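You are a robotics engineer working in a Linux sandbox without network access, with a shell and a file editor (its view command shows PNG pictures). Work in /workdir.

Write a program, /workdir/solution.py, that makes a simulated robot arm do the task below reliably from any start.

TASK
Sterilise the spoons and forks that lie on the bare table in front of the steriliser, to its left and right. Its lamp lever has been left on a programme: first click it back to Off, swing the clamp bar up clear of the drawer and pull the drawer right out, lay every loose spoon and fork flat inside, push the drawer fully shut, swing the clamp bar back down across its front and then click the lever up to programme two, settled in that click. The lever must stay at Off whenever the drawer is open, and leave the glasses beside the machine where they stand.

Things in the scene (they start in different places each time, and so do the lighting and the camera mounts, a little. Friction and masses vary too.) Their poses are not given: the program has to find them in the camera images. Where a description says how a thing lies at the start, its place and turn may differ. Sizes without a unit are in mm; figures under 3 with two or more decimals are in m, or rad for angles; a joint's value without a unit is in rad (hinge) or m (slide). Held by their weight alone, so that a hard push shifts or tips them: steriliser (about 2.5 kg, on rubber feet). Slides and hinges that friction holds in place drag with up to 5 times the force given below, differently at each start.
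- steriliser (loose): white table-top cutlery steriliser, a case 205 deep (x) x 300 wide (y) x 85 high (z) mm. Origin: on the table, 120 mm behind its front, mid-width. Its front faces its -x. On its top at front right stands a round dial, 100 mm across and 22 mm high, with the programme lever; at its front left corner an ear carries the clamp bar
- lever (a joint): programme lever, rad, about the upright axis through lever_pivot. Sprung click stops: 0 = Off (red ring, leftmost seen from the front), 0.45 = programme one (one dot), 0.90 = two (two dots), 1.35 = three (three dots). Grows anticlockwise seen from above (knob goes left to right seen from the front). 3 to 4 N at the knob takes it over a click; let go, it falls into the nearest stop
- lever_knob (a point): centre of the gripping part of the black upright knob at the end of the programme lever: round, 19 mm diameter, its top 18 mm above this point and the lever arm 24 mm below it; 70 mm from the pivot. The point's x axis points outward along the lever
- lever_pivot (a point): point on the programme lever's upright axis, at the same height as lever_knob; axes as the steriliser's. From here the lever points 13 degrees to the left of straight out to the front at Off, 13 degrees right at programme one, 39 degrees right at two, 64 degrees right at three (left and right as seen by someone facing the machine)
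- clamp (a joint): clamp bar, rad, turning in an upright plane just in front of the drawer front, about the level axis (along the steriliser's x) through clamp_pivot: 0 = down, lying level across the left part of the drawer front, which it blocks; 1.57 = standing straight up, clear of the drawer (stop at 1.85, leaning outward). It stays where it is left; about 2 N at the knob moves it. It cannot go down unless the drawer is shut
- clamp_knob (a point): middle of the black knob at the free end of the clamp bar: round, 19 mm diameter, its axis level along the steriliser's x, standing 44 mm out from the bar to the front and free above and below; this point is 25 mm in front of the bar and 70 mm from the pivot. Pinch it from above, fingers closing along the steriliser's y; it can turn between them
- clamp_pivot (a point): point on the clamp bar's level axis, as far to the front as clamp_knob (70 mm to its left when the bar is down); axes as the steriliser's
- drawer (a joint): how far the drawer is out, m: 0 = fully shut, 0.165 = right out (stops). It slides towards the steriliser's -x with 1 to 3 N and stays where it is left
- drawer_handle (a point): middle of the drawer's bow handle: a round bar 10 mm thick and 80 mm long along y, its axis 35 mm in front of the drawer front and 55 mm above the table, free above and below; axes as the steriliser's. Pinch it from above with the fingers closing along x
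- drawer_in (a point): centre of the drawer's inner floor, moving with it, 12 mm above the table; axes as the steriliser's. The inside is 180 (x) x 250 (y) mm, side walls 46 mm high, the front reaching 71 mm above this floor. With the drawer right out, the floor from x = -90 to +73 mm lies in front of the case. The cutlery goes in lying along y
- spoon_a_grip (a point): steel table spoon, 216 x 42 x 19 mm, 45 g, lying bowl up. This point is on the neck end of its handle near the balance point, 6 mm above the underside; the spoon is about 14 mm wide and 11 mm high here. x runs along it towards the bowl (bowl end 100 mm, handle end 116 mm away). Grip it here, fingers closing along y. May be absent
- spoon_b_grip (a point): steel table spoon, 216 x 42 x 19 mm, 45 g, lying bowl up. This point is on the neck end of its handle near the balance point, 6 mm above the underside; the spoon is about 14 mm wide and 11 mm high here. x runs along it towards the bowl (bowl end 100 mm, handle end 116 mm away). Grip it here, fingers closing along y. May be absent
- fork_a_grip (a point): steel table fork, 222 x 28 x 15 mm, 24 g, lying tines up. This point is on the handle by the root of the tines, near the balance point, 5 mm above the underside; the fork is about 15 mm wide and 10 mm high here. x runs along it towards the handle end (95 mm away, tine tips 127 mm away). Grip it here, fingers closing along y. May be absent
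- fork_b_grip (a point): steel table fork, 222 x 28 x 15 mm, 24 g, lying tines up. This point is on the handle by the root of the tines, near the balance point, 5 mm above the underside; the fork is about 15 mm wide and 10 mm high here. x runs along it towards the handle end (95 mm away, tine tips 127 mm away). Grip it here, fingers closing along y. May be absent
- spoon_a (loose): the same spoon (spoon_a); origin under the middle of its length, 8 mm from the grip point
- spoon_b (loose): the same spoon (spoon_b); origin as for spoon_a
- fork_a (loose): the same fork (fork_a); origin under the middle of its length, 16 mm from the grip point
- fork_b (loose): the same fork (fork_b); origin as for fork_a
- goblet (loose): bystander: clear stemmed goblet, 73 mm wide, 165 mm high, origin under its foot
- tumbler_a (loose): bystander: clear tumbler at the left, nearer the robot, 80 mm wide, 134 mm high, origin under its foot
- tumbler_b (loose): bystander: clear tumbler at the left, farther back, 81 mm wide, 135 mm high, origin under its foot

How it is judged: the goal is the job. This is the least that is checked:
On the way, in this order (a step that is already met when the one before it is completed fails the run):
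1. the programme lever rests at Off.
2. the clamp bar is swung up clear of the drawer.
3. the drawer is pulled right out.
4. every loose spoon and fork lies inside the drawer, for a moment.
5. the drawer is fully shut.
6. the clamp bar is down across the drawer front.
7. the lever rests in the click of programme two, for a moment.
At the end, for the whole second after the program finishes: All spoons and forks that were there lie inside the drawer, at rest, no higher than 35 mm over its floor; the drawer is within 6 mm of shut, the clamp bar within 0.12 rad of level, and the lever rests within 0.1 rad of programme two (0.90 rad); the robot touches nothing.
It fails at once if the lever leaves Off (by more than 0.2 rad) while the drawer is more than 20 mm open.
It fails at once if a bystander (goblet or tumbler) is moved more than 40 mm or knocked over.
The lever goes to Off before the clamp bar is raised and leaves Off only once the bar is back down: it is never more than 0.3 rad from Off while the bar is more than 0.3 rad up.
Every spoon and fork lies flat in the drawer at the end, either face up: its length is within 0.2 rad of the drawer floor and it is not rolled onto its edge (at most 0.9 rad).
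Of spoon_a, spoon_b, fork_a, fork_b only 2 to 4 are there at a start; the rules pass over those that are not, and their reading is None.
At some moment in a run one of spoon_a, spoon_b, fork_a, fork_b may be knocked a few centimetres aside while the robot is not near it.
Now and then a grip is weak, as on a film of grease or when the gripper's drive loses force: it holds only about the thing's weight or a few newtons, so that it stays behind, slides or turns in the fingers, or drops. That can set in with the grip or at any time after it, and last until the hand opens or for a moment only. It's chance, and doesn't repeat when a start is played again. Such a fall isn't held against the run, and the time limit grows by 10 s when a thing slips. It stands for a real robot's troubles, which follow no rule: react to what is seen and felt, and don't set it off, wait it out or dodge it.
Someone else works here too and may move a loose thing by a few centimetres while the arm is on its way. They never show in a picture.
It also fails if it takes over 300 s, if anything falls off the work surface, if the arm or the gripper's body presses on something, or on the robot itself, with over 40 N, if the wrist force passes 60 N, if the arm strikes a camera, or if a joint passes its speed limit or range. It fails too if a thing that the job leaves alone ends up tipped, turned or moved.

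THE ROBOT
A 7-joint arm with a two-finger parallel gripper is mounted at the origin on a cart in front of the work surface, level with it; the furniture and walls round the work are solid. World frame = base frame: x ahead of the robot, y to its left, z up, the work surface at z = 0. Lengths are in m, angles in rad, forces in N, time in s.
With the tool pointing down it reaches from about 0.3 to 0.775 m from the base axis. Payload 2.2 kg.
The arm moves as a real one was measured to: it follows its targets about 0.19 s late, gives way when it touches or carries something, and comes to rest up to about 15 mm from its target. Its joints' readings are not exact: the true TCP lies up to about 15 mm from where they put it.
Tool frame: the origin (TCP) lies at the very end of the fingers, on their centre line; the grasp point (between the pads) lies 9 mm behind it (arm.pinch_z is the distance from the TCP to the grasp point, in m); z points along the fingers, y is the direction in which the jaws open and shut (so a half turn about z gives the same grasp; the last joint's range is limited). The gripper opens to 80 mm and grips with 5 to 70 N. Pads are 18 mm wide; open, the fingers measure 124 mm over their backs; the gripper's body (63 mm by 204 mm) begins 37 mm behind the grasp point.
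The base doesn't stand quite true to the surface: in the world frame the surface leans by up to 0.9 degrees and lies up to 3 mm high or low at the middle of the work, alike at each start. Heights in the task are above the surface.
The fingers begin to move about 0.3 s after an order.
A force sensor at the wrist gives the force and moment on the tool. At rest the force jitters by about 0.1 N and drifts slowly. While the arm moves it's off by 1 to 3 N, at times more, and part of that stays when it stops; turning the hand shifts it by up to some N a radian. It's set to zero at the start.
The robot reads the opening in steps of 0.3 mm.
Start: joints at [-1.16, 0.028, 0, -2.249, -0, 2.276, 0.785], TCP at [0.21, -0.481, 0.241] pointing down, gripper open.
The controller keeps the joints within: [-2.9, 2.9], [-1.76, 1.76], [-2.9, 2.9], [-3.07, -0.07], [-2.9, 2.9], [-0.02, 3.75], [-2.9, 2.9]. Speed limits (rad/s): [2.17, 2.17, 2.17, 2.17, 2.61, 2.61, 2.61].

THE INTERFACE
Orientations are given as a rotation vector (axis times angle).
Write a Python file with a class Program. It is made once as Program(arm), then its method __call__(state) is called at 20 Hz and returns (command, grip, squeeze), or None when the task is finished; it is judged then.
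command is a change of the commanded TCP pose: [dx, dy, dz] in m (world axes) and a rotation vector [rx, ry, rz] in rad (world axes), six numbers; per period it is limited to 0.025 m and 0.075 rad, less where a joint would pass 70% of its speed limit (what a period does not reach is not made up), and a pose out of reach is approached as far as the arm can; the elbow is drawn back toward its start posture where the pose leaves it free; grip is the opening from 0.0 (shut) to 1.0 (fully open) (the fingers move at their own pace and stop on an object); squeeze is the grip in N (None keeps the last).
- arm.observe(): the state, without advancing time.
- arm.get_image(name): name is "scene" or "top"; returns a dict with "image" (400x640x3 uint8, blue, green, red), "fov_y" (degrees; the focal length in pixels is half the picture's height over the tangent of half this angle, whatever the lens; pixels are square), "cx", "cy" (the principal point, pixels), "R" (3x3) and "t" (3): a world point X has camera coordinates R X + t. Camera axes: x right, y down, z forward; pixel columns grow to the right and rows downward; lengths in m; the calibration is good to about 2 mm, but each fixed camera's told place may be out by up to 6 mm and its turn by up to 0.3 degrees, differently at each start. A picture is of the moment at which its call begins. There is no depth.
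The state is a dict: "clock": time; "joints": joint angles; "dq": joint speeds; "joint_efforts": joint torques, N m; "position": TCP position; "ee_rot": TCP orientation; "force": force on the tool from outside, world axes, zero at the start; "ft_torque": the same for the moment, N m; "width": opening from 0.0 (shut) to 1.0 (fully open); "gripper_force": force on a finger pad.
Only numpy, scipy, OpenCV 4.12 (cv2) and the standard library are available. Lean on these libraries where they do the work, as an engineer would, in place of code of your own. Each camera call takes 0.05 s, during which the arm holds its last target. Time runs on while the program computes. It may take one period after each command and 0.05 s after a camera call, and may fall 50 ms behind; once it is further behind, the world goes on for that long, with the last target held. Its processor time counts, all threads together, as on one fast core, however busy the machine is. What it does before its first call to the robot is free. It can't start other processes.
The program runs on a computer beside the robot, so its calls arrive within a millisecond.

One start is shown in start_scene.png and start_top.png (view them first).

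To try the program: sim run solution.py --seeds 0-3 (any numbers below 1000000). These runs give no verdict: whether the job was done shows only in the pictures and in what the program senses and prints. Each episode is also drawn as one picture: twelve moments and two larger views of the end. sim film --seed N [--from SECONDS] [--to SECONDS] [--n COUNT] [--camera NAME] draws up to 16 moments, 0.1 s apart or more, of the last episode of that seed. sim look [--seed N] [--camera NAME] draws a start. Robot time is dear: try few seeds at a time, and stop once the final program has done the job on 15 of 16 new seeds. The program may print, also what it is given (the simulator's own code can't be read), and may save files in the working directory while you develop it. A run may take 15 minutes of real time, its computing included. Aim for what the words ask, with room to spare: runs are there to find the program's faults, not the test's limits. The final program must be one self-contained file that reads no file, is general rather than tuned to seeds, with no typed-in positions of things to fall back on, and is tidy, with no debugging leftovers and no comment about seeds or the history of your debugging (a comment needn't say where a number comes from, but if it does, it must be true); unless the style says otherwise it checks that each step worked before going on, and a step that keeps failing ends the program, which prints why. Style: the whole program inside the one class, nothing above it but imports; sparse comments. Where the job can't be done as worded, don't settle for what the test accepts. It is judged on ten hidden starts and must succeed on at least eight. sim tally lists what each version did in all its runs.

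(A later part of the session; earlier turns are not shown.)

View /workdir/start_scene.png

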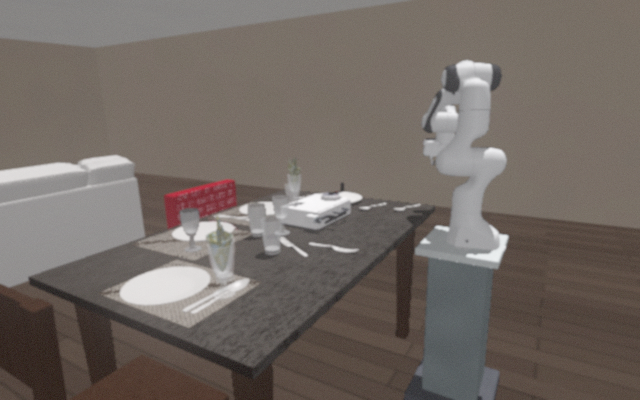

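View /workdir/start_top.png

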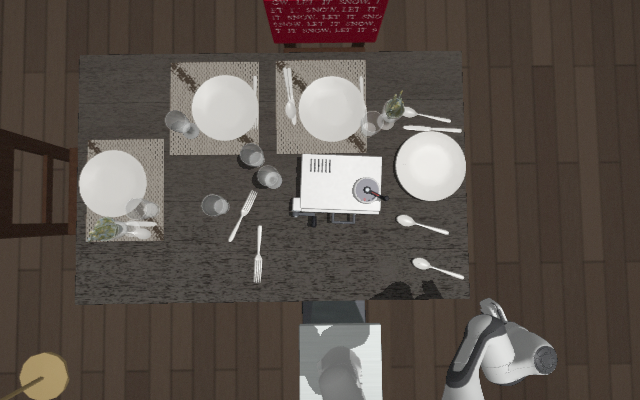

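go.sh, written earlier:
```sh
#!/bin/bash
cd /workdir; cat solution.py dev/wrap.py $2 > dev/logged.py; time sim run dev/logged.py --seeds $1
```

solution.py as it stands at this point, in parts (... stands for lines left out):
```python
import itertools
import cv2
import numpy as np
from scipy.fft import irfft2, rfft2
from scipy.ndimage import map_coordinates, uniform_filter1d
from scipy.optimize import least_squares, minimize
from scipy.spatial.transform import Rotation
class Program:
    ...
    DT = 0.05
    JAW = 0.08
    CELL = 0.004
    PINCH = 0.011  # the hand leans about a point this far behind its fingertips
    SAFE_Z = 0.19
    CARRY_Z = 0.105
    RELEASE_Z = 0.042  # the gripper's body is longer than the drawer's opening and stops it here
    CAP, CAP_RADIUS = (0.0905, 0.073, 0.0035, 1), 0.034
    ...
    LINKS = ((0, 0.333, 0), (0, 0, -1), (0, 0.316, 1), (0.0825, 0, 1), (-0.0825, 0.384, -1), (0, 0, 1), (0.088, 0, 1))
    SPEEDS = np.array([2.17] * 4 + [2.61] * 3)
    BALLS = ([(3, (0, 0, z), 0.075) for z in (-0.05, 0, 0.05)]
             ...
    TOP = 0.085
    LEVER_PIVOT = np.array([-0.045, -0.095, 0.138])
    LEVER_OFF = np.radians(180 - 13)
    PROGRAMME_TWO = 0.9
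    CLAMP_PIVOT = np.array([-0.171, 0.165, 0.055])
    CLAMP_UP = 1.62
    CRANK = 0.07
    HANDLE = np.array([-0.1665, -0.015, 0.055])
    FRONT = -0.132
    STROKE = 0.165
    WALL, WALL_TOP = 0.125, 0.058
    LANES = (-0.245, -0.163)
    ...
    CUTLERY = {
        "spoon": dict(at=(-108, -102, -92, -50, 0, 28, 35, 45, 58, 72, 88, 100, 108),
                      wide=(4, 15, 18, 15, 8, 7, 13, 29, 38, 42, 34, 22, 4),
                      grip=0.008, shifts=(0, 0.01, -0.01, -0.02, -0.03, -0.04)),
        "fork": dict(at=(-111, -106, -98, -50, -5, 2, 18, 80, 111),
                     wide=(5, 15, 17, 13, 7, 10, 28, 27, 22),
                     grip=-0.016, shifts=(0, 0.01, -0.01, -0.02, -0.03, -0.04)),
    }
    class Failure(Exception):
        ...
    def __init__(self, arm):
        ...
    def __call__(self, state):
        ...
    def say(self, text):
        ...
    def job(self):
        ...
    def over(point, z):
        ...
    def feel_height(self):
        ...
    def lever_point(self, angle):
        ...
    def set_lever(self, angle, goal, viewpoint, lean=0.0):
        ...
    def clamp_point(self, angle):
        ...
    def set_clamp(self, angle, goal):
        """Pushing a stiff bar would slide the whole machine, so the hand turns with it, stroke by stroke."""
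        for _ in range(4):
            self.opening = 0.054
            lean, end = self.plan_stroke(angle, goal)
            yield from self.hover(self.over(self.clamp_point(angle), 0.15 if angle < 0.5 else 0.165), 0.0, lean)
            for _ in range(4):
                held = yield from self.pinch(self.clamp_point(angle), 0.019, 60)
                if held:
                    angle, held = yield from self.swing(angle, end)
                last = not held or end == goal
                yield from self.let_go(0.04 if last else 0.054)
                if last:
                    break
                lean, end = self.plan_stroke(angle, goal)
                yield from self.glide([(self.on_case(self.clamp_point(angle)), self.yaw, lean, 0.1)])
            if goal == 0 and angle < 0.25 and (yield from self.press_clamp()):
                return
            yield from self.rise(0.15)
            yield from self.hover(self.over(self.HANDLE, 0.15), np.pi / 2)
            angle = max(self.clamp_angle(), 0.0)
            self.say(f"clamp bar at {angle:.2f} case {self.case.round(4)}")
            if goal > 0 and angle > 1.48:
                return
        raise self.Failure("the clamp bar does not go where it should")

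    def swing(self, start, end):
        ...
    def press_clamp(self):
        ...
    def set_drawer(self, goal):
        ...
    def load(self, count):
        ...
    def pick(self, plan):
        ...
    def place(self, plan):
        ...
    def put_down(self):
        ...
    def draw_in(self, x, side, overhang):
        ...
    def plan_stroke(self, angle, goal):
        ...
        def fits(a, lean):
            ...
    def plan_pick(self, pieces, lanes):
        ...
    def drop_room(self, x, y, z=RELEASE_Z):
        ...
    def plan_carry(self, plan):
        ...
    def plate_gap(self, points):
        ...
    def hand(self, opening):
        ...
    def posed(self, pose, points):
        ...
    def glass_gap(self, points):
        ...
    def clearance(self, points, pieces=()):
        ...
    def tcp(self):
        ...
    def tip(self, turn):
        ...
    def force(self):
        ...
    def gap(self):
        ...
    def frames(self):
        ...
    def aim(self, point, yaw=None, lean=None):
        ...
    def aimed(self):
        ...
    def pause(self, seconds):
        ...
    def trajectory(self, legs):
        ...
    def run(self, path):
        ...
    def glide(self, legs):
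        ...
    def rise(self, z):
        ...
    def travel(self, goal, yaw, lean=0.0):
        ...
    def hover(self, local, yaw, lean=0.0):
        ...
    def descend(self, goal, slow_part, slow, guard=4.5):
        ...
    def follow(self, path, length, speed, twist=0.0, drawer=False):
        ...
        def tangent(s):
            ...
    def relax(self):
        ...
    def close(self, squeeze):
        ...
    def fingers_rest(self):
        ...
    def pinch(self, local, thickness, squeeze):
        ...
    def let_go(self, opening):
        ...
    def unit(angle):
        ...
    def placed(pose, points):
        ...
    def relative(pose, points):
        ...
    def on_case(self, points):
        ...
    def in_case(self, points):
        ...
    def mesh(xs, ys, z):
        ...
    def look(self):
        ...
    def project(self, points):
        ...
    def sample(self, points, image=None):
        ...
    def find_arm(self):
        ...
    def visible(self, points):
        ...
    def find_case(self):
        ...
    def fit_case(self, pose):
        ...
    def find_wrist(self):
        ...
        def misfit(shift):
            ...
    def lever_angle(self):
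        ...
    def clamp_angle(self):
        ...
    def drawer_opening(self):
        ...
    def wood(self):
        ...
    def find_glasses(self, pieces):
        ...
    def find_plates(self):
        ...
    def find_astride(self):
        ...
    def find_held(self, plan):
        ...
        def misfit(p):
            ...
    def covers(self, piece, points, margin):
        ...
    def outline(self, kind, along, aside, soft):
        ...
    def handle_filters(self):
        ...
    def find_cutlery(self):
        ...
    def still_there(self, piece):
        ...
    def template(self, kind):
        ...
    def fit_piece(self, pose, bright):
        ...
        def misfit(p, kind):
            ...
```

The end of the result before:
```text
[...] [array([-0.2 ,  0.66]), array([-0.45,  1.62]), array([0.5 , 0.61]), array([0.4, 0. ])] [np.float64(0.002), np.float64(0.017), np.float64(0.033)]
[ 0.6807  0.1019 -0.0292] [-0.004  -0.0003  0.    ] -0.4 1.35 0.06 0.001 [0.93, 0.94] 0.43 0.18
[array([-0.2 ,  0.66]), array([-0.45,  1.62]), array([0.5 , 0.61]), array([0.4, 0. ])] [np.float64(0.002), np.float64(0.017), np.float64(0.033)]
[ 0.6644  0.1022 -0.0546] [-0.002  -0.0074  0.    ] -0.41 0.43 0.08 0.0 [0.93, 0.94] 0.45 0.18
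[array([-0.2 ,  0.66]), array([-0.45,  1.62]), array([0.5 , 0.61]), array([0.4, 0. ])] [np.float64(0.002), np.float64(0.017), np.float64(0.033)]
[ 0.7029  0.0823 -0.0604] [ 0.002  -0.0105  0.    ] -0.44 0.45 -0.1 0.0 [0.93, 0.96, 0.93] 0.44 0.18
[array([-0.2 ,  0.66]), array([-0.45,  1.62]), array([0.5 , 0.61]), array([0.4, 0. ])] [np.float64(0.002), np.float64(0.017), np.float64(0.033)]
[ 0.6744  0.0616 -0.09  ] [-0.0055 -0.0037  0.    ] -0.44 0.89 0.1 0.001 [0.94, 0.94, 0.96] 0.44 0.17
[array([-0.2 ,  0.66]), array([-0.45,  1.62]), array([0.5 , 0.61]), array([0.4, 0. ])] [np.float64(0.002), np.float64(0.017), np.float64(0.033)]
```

```bash
cd /workdir; sed -i 's/last = not held or end == goal/last = not held or abs(end - goal) < 0.08/' solution.py; dev/go.sh 1-3
```

```text
seed 1: ran (117.46 s, 1.46 s of it while the program computed)
  peaks (forces smoothed over 0.04 s; joint_speed as a share of its limit): {'wrist_N': 10.28, 'joint_speed': 0.68}; upsets: ['fork_a knocked at 51.7 s']
  printed:
    [  0.0 s] steriliser at [ 0.674 -0.002  0.095], lever at 0.89, 3 pieces
    [  8.8 s] pinch gap 0.0184 off [ 0.0027 -0.0032  0.0021] f [ 0.2 -1.3  0.7] shift [ 0.0051 -0.012   0.0012]
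    [ 10.5 s] follow left 0.0008 drag [2.7 3.9 5.2] 3.0 gap 0.0184 sink 0.0000
    [ 13.4 s] lever at -0.01
    [ 16.0 s] pinch gap 0.0179 off [ 0.0022 -0.001   0.0013] f [-3.4 -1.8  2.4] shift [ 0.0072 -0.0098  0.0012]
    [ 18.2 s] swing 0.00 0.66 -> 0.66 r 0.0705 F [-3.2 -1.8 -4.2] [5.4 1.2 2.6] give [ 0.0023 -0.0015 -0.0012]
    [ 22.0 s] pinch gap 0.0176 off [ 0.0004 -0.002  -0.0007] f [-2.  -2.1  1. ] shift [ 0.0072 -0.0098  0.0012]
    [ 25.0 s] swing 0.66 1.62 -> 1.60 r 0.0734 F [-3.5 -2.1 -4.9] [5.7 1.2 2.8] give [ 0.0048 -0.0029  0.0013]
    [ 29.4 s] clamp bar at 1.58 case [ 0.6739 -0.0008  0.0928]
    [ 32.1 s] pinch gap 0.0091 off [0.0017 0.0001 0.0006] f [-1.3 -0.5  2.7] shift [ 0.0064 -0.0109  0.0012]
    [ 34.8 s] follow left 0.0033 drag [4.6 5.1 5.6] 7.8 gap 0.0091 sink 0.0007
    [ 36.7 s] drawer 165 mm out, case [ 0.6739 -0.0008  0.0929]
    [ 36.7 s] {'spot': array([ 0.37976831, -0.29487656]), 'opening': 0.065, 'along': 0.008, 'room': np.float64(0.028625027001270044), 'piece': {'kind': 'spoon', 'centre': array([ 0.38101951, -0.28697501]), 'angle': np.float64(-1.7278419499240725), 'match': np.float64(0.9168640310273722)}, 'lane': (1, np.float64(-0.20400000000000001)), 'yaw': np.float64(1.4137507036657206), 'drop_yaw': 1.5707963267948966, 'head': -1}
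    [ 38.8 s] still 0.84 0.45
    [ 41.6 s] touch [ 0.38   -0.2949 -0.004 ] shift [ 0.0037 -0.0155  0.0012]
    [ 42.7 s] gap 0.0065
    [ 42.7 s] carry [0.013]
    [ 44.7 s] held [ 1.67e-02 -2.20e-03  4.00e-04  5.09e-01] -0.87 planned 0.008 cap -0.44 [ 0.0023 -0.0122  0.0012]
    [ 44.7 s] the piece has turned in the fingers
    [ 52.9 s] {'spot': array([ 0.47246864, -0.29336854]), 'opening': 0.065, 'along': -0.016, 'room': np.float64(0.05367659404873848), 'piece': {'kind': 'fork', 'centre': array([ 0.47634141, -0.30889276]), 'angle': np.float64(-1.3263198201405686), 'match': np.float64(0.7876643205983969)}, 'lane': (1, np.float64(-0.20400000000000001)), 'yaw': np.float64(1.8152728334492245), 'drop_yaw': 1.5707963267948966, 'head': -1}
    [ 57.6 s] touch [ 0.4726 -0.2934 -0.0031] shift [ 0.0035 -0.0123  0.0012]
    [ 58.6 s] gap 0.0118
    [ 58.6 s] carry [0.013]
    [ 60.6 s] held [-0.0133  0.0053 -0.0251 -0.5401] -0.85 planned -0.016 cap -0.43 [ 0.0031 -0.0123  0.0012]
    [ 60.6 s] the piece has turned in the fingers
    [ 68.9 s] {'spot': array([ 0.43911425, -0.34905097]), 'opening': 0.065, 'along': -0.036000000000000004, 'room': np.float64(0.015031701334461415), 'piece': {'kind': 'fork', 'centre': array([ 0.45830949, -0.38110628]), 'angle': np.float64(-1.3021944628654936), 'match': np.float64(0.8513333611181554)}, 'lane': (1, np.float64(-0.20400000000000001)), 'yaw': np.float64(1.8393981907242996), 'drop_yaw': 1.5707963267948966, 'head': -1}
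    [ 71.1 s] still 0.60 0.12
    [ 73.8 s] touch [ 0.4393 -0.3491 -0.0039] shift [ 0.0029 -0.0117  0.0012]
    [ 74.9 s] gap 0.0121
    [ 74.9 s] carry [0.013]
    [ 76.8 s] held [-0.0147  0.0038 -0.0773 -0.5401] -0.87 planned -0.036000000000000004 cap -0.45 [ 0.003  -0.012   0.0012]
    [ 76.8 s] the piece has turned in the fingers
    [ 85.3 s] {'spot': array([0.49508589, 0.32038818]), 'opening': 0.065, 'along': -0.046, 'room': np.float64(0.020024846203109757), 'piece': {'kind': 'fork', 'centre': array([0.49458883, 0.36745996]), 'angle': np.float64(1.7954162683150159), 'match': np.float64(0.9398608235967811)}, 'lane': (0, np.float64(-0.245)), 'yaw': np.float64(1.7954162683150159), 'drop_yaw': 1.5707963267948966, 'head': 1}
    [ 87.5 s] still 0.99 0.26
    [ 89.9 s] touch [0.4944 0.3205 0.0059] shift [ 0.0082 -0.0052  0.0012]
    [ 90.9 s] gap 0.0101
    [ 90.9 s] carry [0.013]
    [ 93.0 s] held [-0.0907 -0.0072  0.0146 -0.4624] -0.86 planned -0.046 cap -0.50 [ 0.0064 -0.0051  0.0012]
    [ 93.0 s] the piece has turned in the fingers
    [101.3 s] {'spot': array([0.39610244, 0.33642931]), 'opening': 0.065, 'along': -0.016, 'room': np.float64(0.08920447080303157), 'piece': {'kind': 'fork', 'centre': array([0.39515632, 0.35240131]), 'angle': np.float64(1.6299631129566166), 'match': np.float64(0.9422667442114379)}, 'lane': (0, np.float64(-0.245)), 'yaw': np.float64(1.6299631129566166), 'drop_yaw': 1.5707963267948966, 'head': 1}
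    [103.6 s] still 0.99 0.37
    [106.0 s] touch [0.3961 0.3362 0.0056] shift [ 0.0079 -0.0043  0.0012]
    [107.2 s] gap 0.0060
    [107.2 s] carry [0.013]
    [109.0 s] held [-0.0151 -0.002   0.0093 -0.0197] -0.91 planned -0.016 cap -0.44 [ 0.0057 -0.0053  0.0012]
    [112.4 s] place [-0.2443 -0.0153  0.0438] gap 0.0060
    [116.1 s] a piece lies across the drawer's wall -0.16999999999999993 -1 0.0020000000000000018
    [116.1 s] giving up: a piece lies across the drawer's wall, out of the gripper's reach
    log 674_-1 wall 339 looks 22 16
seed 2: ran (111.12 s, 2.22 s of it while the program computed)
  peaks (forces smoothed over 0.04 s; joint_speed as a share of its limit): {'wrist_N': 8.1, 'joint_speed': 0.64}; upsets: ['fork_b knocked at 68.6 s', 'spoon_a was moved 19 mm at 69.6 s']
  printed:
    [  0.0 s] steriliser at [ 0.747  0.086 -0.101], lever at 0.51, 4 pieces
    [  9.4 s] pinch gap 0.0184 off [-0.0001 -0.0016  0.0006] f [-1.  -0.8  1. ] shift [-0.0005 -0.0054  0.0034]
    [ 10.8 s] follow left 0.0004 drag [2.7 3.9 4.7] 1.8 gap 0.0184 sink 0.0000
    [ 13.8 s] lever at 0.05
    [ 16.6 s] pinch gap 0.0179 off [ 0.0015 -0.0007 -0.0002] f [-3.5 -2.8  3.2] shift [-0.0002 -0.0046  0.0034]
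    [ 18.9 s] swing 0.00 0.66 -> 0.66 r 0.0733 F [-3.3 -2.5 -4.5] [4.5 1.1 3.2] give [ 0.0042 -0.0033 -0.0024]
    [ 23.1 s] pinch gap 0.0176 off [-0.0012 -0.0015 -0.0017] f [-0.8 -1.1  0.9] shift [-0.0002 -0.0046  0.0034]
    [ 26.1 s] swing 0.66 1.62 -> 1.58 r 0.0752 F [-2.3 -1.8 -4.2] [4.3 0.6 3.8] give [ 0.0051 -0.0036  0.0023]
    [ 30.3 s] clamp bar at 1.60 case [ 0.7472  0.0868 -0.1016]
    [ 33.0 s] pinch gap 0.0091 off [0.0008 0.0011 0.0008] f [-2.  -0.9  2.3] shift [-0.     -0.0046  0.0034]
    [ 35.8 s] follow left 0.0025 drag [2.6 3.  3.4] 5.4 gap 0.0091 sink -0.0012
    [ 37.6 s] drawer 165 mm out, case [ 0.7472  0.0868 -0.1015]
    [ 37.6 s] {'spot': array([0.39359589, 0.41832799]), 'opening': 0.065, 'along': 0.008, 'room': np.float64(0.020999999999999998), 'piece': {'kind': 'spoon', 'centre': array([0.38562795, 0.4190434 ]), 'angle': np.float64(-0.08954559002118545), 'match': np.float64(0.9556600984128233)}, 'lane': (0, np.float64(-0.245)), 'yaw': np.float64(-0.08954559002118545), 'drop_yaw': 1.5707963267948966, 'head': 1}
    [ 41.3 s] still 0.98 0.48
    [ 43.7 s] touch [0.3934 0.4178 0.0047] shift [ 0.0012 -0.0014  0.0034]
    [ 44.9 s] gap 0.0063
    [ 44.9 s] carry [0.013]
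    [ 47.5 s] held [ 1.770e-02  6.000e-04  1.000e-04 -1.904e-01] -0.91 planned 0.008 cap -0.40 [-0.     -0.0026  0.0034]
    [ 50.7 s] place [-0.244   0.0181  0.0437] gap 0.0063
    [ 52.5 s] {'spot': array([0.39482696, 0.49118608]), 'opening': 0.065, 'along': -0.016, 'room': np.float64(0.11704990035609417), 'piece': {'kind': 'fork', 'centre': array([0.41082696, 0.4911884 ]), 'angle': np.float64(0.00014529404009255842), 'match': np.float64(0.9261288325162462)}, 'lane': (2, np.float64(-0.19033333333333333)), 'yaw': np.float64(0.00014529404009255842), 'drop_yaw': 1.5707963267948966, 'head': 1}
    [ 56.2 s] still 0.94 0.56
    [ 58.6 s] touch [0.3944 0.4905 0.0063] shift [ 0.0009 -0.0022  0.0034]
    [ 59.7 s] gap 0.0065
    [ 59.7 s] carry [0.013]
    [ 62.3 s] held [-0.0158  0.0001 -0.0111  0.0925] -0.87 planned -0.016 cap -0.42 [-0.0007 -0.0022  0.0034]
    [ 65.7 s] place [-0.1897 -0.015   0.0437] gap 0.0065
    [ 67.5 s] {'spot': array([ 0.5813207 , -0.37239967]), 'opening': 0.026, 'along': 0.008, 'room': np.float64(0.018), 'piece': {'kind': 'spoon', 'centre': array([ 0.58548852, -0.36557111]), 'angle': np.float64(-2.118790971011638), 'match': np.float64(0.9487993254809858)}, 'lane': (1, np.float64(-0.21766666666666667)), 'yaw': np.float64(1.0228016825781552), 'drop_yaw': 1.5707963267948966, 'head': -1}
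    [ 70.3 s] still -0.16 0.14
    [ 70.3 s] the piece has moved
    [ 72.8 s] {'spot': array([ 0.59173416, -0.39165742]), 'opening': 0.026, 'along': 0.018000000000000002, 'room': np.float64(0.012733192183077335), 'piece': {'kind': 'spoon', 'centre': array([ 0.60094847, -0.37619468]), 'angle': np.float64(-2.1081983525874834), 'match': np.float64(0.7618635082737174)}, 'lane': (1, np.float64(-0.21766666666666667)), 'yaw': np.float64(1.0333943010023097), 'drop_yaw': 1.5707963267948966, 'head': -1}
    [ 75.5 s] still 0.34 0.21
    [ 75.5 s] the piece has moved
    [ 78.1 s] {'spot': array([ 0.5917464 , -0.39164158]), 'opening': 0.026, 'along': 0.018000000000000002, 'room': np.float64(0.01271858625113964), 'piece': {'kind': 'spoon', 'centre': array([ 0.60095727, -0.37617679]), 'angle': np.float64(-2.107976606276733), 'match': np.float64(0.7612556549389231)}, 'lane': (1, np.float64(-0.21766666666666667)), 'yaw': np.float64(1.03361604731306), 'drop_yaw': 1.5707963267948966, 'head': -1}
    [ 80.8 s] still 0.32 0.21
    [ 80.8 s] the piece has moved
    [ 83.4 s] {'spot': array([ 0.5917464 , -0.39164158]), 'opening': 0.026, 'along': 0.018000000000000002, 'room': np.float64(0.01271858625113964), 'piece': {'kind': 'spoon', 'centre': array([ 0.60095727, -0.37617679]), 'angle': np.float64(-2.107976606276733), 'match': np.float64(0.7605858029503535)}, 'lane': (1, np.float64(-0.21766666666666667)), 'yaw': np.float64(1.03361604731306), 'drop_yaw': 1.5707963267948966, 'head': -1}
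    [ 86.1 s] still 0.31 0.21
    [ 86.1 s] the piece has moved
    [ 88.6 s] {'spot': array([ 0.59178973, -0.3915321 ]), 'opening': 0.026, 'along': 0.018000000000000002, 'room': np.float64(0.012687399052083492), 'piece': {'kind': 'spoon', 'centre': array([ 0.60101814, -0.37607777]), 'angle': np.float64(-2.109110801333432), 'match': np.float64(0.7610569271569192)}, 'lane': (1, np.float64(-0.21766666666666667)), 'yaw': np.float64(1.0324818522563612), 'drop_yaw': 1.5707963267948966, 'head': -1}
    [ 91.4 s] still 0.33 0.21
    [ 91.4 s] the piece has moved
    [ 93.9 s] {'spot': array([ 0.5917464 , -0.39164158]), 'opening': 0.026, 'along': 0.018000000000000002, 'room': np.float64(0.01271858625113964), 'piece': {'kind': 'spoon', 'centre': array([ 0.60095727, -0.37617679]), 'angle': np.float64(-2.107976606276733), 'match': np.float64(0.7609974871276143)}, 'lane': (1, np.float64(-0.21766666666666667)), 'yaw': np.float64(1.03361604731306), 'drop_yaw': 1.5707963267948966, 'head': -1}
    [ 96.6 s] still 0.32 0.21
    [ 96.6 s] the piece has moved
    [ 99.2 s] {'spot': array([ 0.5917464 , -0.39164158]), 'opening': 0.026, 'along': 0.018000000000000002, 'room': np.float64(0.01271858625113964), 'piece': {'kind': 'spoon', 'centre': array([ 0.60095727, -0.37617679]), 'angle': np.float64(-2.107976606276733), 'match': np.float64(0.7614788964206359)}, 'lane': (1, np.float64(-0.21766666666666667)), 'yaw': np.float64(1.03361604731306), 'drop_yaw': 1.5707963267948966, 'head': -1}
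    [101.9 s] still 0.35 0.21
    [101.9 s] the piece has moved
    [104.5 s] {'spot': array([ 0.5917464 , -0.39164158]), 'opening': 0.026, 'along': 0.018000000000000002, 'room': np.float64(0.01271858625113964), 'piece': {'kind': 'spoon', 'centre': array([ 0.60095727, -0.37617679]), 'angle': np.float64(-2.107976606276733), 'match': np.float64(0.7605164624987172)}, 'lane': (1, np.float64(-0.21766666666666667)), 'yaw': np.float64(1.03361604731306), 'drop_yaw': 1.5707963267948966, 'head': -1}
    [107.2 s] still 0.32 0.21
    [107.2 s] the piece has moved
    [109.8 s] giving up: cannot get all the cutlery into the drawer
    log 747_86 wall 271 looks 28 31
seed 3: ran (122.16 s, 1.31 s of it while the program computed)
  peaks (forces smoothed over 0.04 s; joint_speed as a share of its limit): {'wrist_N': 15.79, 'joint_speed': 0.66}; upsets: ['spoon_a was moved 25 mm at 1.0 s', 'fork_b knocked at 36.8 s']
  printed:
    [  0.0 s] steriliser at [ 0.745 -0.047 -0.022], lever at 0.88, 3 pieces
    [  8.9 s] pinch gap 0.0184 off [ 0.0006 -0.0029  0.0011] f [ 1.5 -1.7  0.5] shift [ 0.0007 -0.0006  0.0014]
    [ 10.7 s] follow left 0.0000 drag [2.7 3.7 5. ] 2.6 gap 0.0184 sink 0.0000
    [ 13.6 s] lever at -0.02
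    [ 16.5 s] pinch gap 0.0176 off [0.0013 0.0011 0.0003] f [-0.5 -0.7  0.5] shift [ 0.0023 -0.0002  0.0014]
    [ 18.8 s] swing 0.00 0.66 -> 0.65 r 0.0715 F [-4.9 -1.9 -4.5] [5.3 1.2 3.2] give [ 0.0035 -0.0036 -0.0022]
    [ 22.5 s] pinch gap 0.0176 off [ 0.0009 -0.0009 -0.0009] f [ 0.2 -1.5  1.5] shift [ 0.0023 -0.0002  0.0014]
    [ 25.5 s] swing 0.65 1.62 -> 1.60 r 0.0754 F [-2.3 -2.2 -3.7] [5.  0.9 2.3] give [ 0.006  -0.0044  0.0031]
    [ 29.9 s] clamp bar at 1.58 case [ 0.7452 -0.0472 -0.0234]
    [ 32.6 s] pinch gap 0.0091 off [0.0015 0.0001 0.0007] f [-1.9  0.1  2.5] shift [ 0.0025 -0.0008  0.0014]
    [ 35.4 s] follow left 0.0030 drag [5.5 5.9 6.3] 8.1 gap 0.0091 sink 0.0030
    [ 37.2 s] drawer 165 mm out, case [ 0.7451 -0.0472 -0.0238]
    [ 37.2 s] {'spot': array([ 0.39910285, -0.23682339]), 'opening': 0.065, 'along': 0.008, 'room': np.float64(0.026999999999999996), 'piece': {'kind': 'spoon', 'centre': array([ 0.3961956 , -0.24427643]), 'angle': np.float64(1.1988746554790977), 'match': np.float64(0.8738174141211871)}, 'lane': (0, np.float64(-0.245)), 'yaw': np.float64(1.1988746554790977), 'drop_yaw': 1.5707963267948966, 'head': 1}
    [ 39.2 s] still 0.76 0.52
    [ 42.0 s] touch [ 0.3992 -0.2368 -0.0034] shift [ 0.0007 -0.001   0.0014]
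    [ 43.1 s] gap 0.0065
    [ 43.1 s] carry [0.013]
    [ 45.1 s] held [ 0.0063 -0.0009 -0.0002  0.0828] -0.92 planned 0.008 cap -0.41 [-0.0007  0.0008  0.0014]
    [ 48.3 s] place [-0.244   0.0061  0.0436] gap 0.0065
    [ 50.1 s] {'spot': array([0.56416583, 0.40862348]), 'opening': 0.065, 'along': -0.006, 'room': np.float64(0.012963768369176669), 'piece': {'kind': 'fork', 'centre': array([0.55828812, 0.40982866]), 'angle': np.float64(2.939353845070059), 'match': np.float64(0.9391440249023056)}, 'lane': (2, np.float64(-0.163)), 'yaw': np.float64(2.939353845070059), 'drop_yaw': 1.5707963267948966, 'head': 1}
    [ 52.9 s] still 0.96 0.31
    [ 55.3 s] touch [0.5638 0.4083 0.0078] shift [0.0053 0.0046 0.0014]
    [ 56.4 s] gap 0.0108
    [ 56.4 s] carry [np.float64(-0.0031), np.float64(0.0103), 0.011]
    [ 59.7 s] held [ 0.0007 -0.0013  0.011   0.2894] -0.90 planned -0.006 cap -0.55 [0.0042 0.0049 0.0014]
    [ 63.6 s] place [-0.1618  0.0009  0.0438] gap 0.0106
    [ 65.4 s] {'spot': array([0.40103251, 0.47108005]), 'opening': 0.065, 'along': -0.016, 'room': np.float64(0.11311792996277806), 'piece': {'kind': 'fork', 'centre': array([0.40693545, 0.48595134]), 'angle': np.float64(1.1929349312535242), 'match': np.float64(0.9382853381019253)}, 'lane': (1, np.float64(-0.20400000000000001)), 'yaw': np.float64(1.1929349312535242), 'drop_yaw': -1.5707963267948966, 'head': -1}
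    [ 68.5 s] still 0.92 0.47
    [ 70.8 s] touch [0.4005 0.4706 0.0079] shift [0.0053 0.0061 0.0014]
    [ 71.9 s] gap 0.0065
    [ 71.9 s] carry [0.013]
    [ 75.3 s] held [-0.0079  0.0039 -0.0099  0.1864] -0.90 planned -0.016 cap -0.64 [0.0056 0.0042 0.0014]
    [ 78.9 s] place [-0.2037  0.0075  0.0436] gap 0.0060
    [ 88.3 s] pinch gap 0.0091 off [ 0.0018 -0.0001  0.0012] f [-1.4  0.3  2.8] shift [0.0025 0.     0.0014]
    [ 91.1 s] follow left 0.0029 drag [5.6 6.  6.4] 8.5 gap 0.0091 sink 0.0008
    [ 92.9 s] drawer 1 mm out, case [ 0.7451 -0.0472 -0.0238]
    [ 98.7 s] pinch gap 0.0176 off [ 0.002  -0.0016  0.0016] f [-3.7 -1.4  3.3] shift [0.0033 0.0004 0.0014]
    [101.7 s] swing 1.58 0.59 -> 0.55 r 0.0658 F [-4.3 -2.  -5.2] [3.6 1.9 2.8] give [-0.0023  0.0069 -0.0017]
    [105.3 s] pinch gap 0.0176 off [ 0.0005 -0.0005 -0.0004] f [-0.5  0.9  0. ] shift [0.0033 0.0004 0.0014]
    [107.3 s] swing 0.55 0.00 -> 0.00 r 0.0686 F [-4.3  0.1 -4.4] [3.  1.4 4.2] give [0.0007 0.0037 0.0003]
    [111.7 s] clamp knob -0 mm above level
    [116.1 s] pinch gap 0.0184 off [ 0.0016 -0.0022  0.0018] f [-7.  -0.1  4. ] shift [ 0.0022 -0.0015  0.0014]
    [118.0 s] follow left 0.0003 drag [2.3 3.2 3.9] 2.4 gap 0.0184 sink 0.0000
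    [120.8 s] lever at 0.88
    [120.8 s] done
    log 745_-47 wall 314 looks 21 14
seed 1 drawn, picture: /workdir/pics/film_18_1.png
seed 2 drawn, picture: /workdir/pics/film_18_2.png
seed 3 drawn, picture: /workdir/pics/film_18_3.png
3 run

real	5m54.519s
user	0m0.028s
sys	0m0.012s
```

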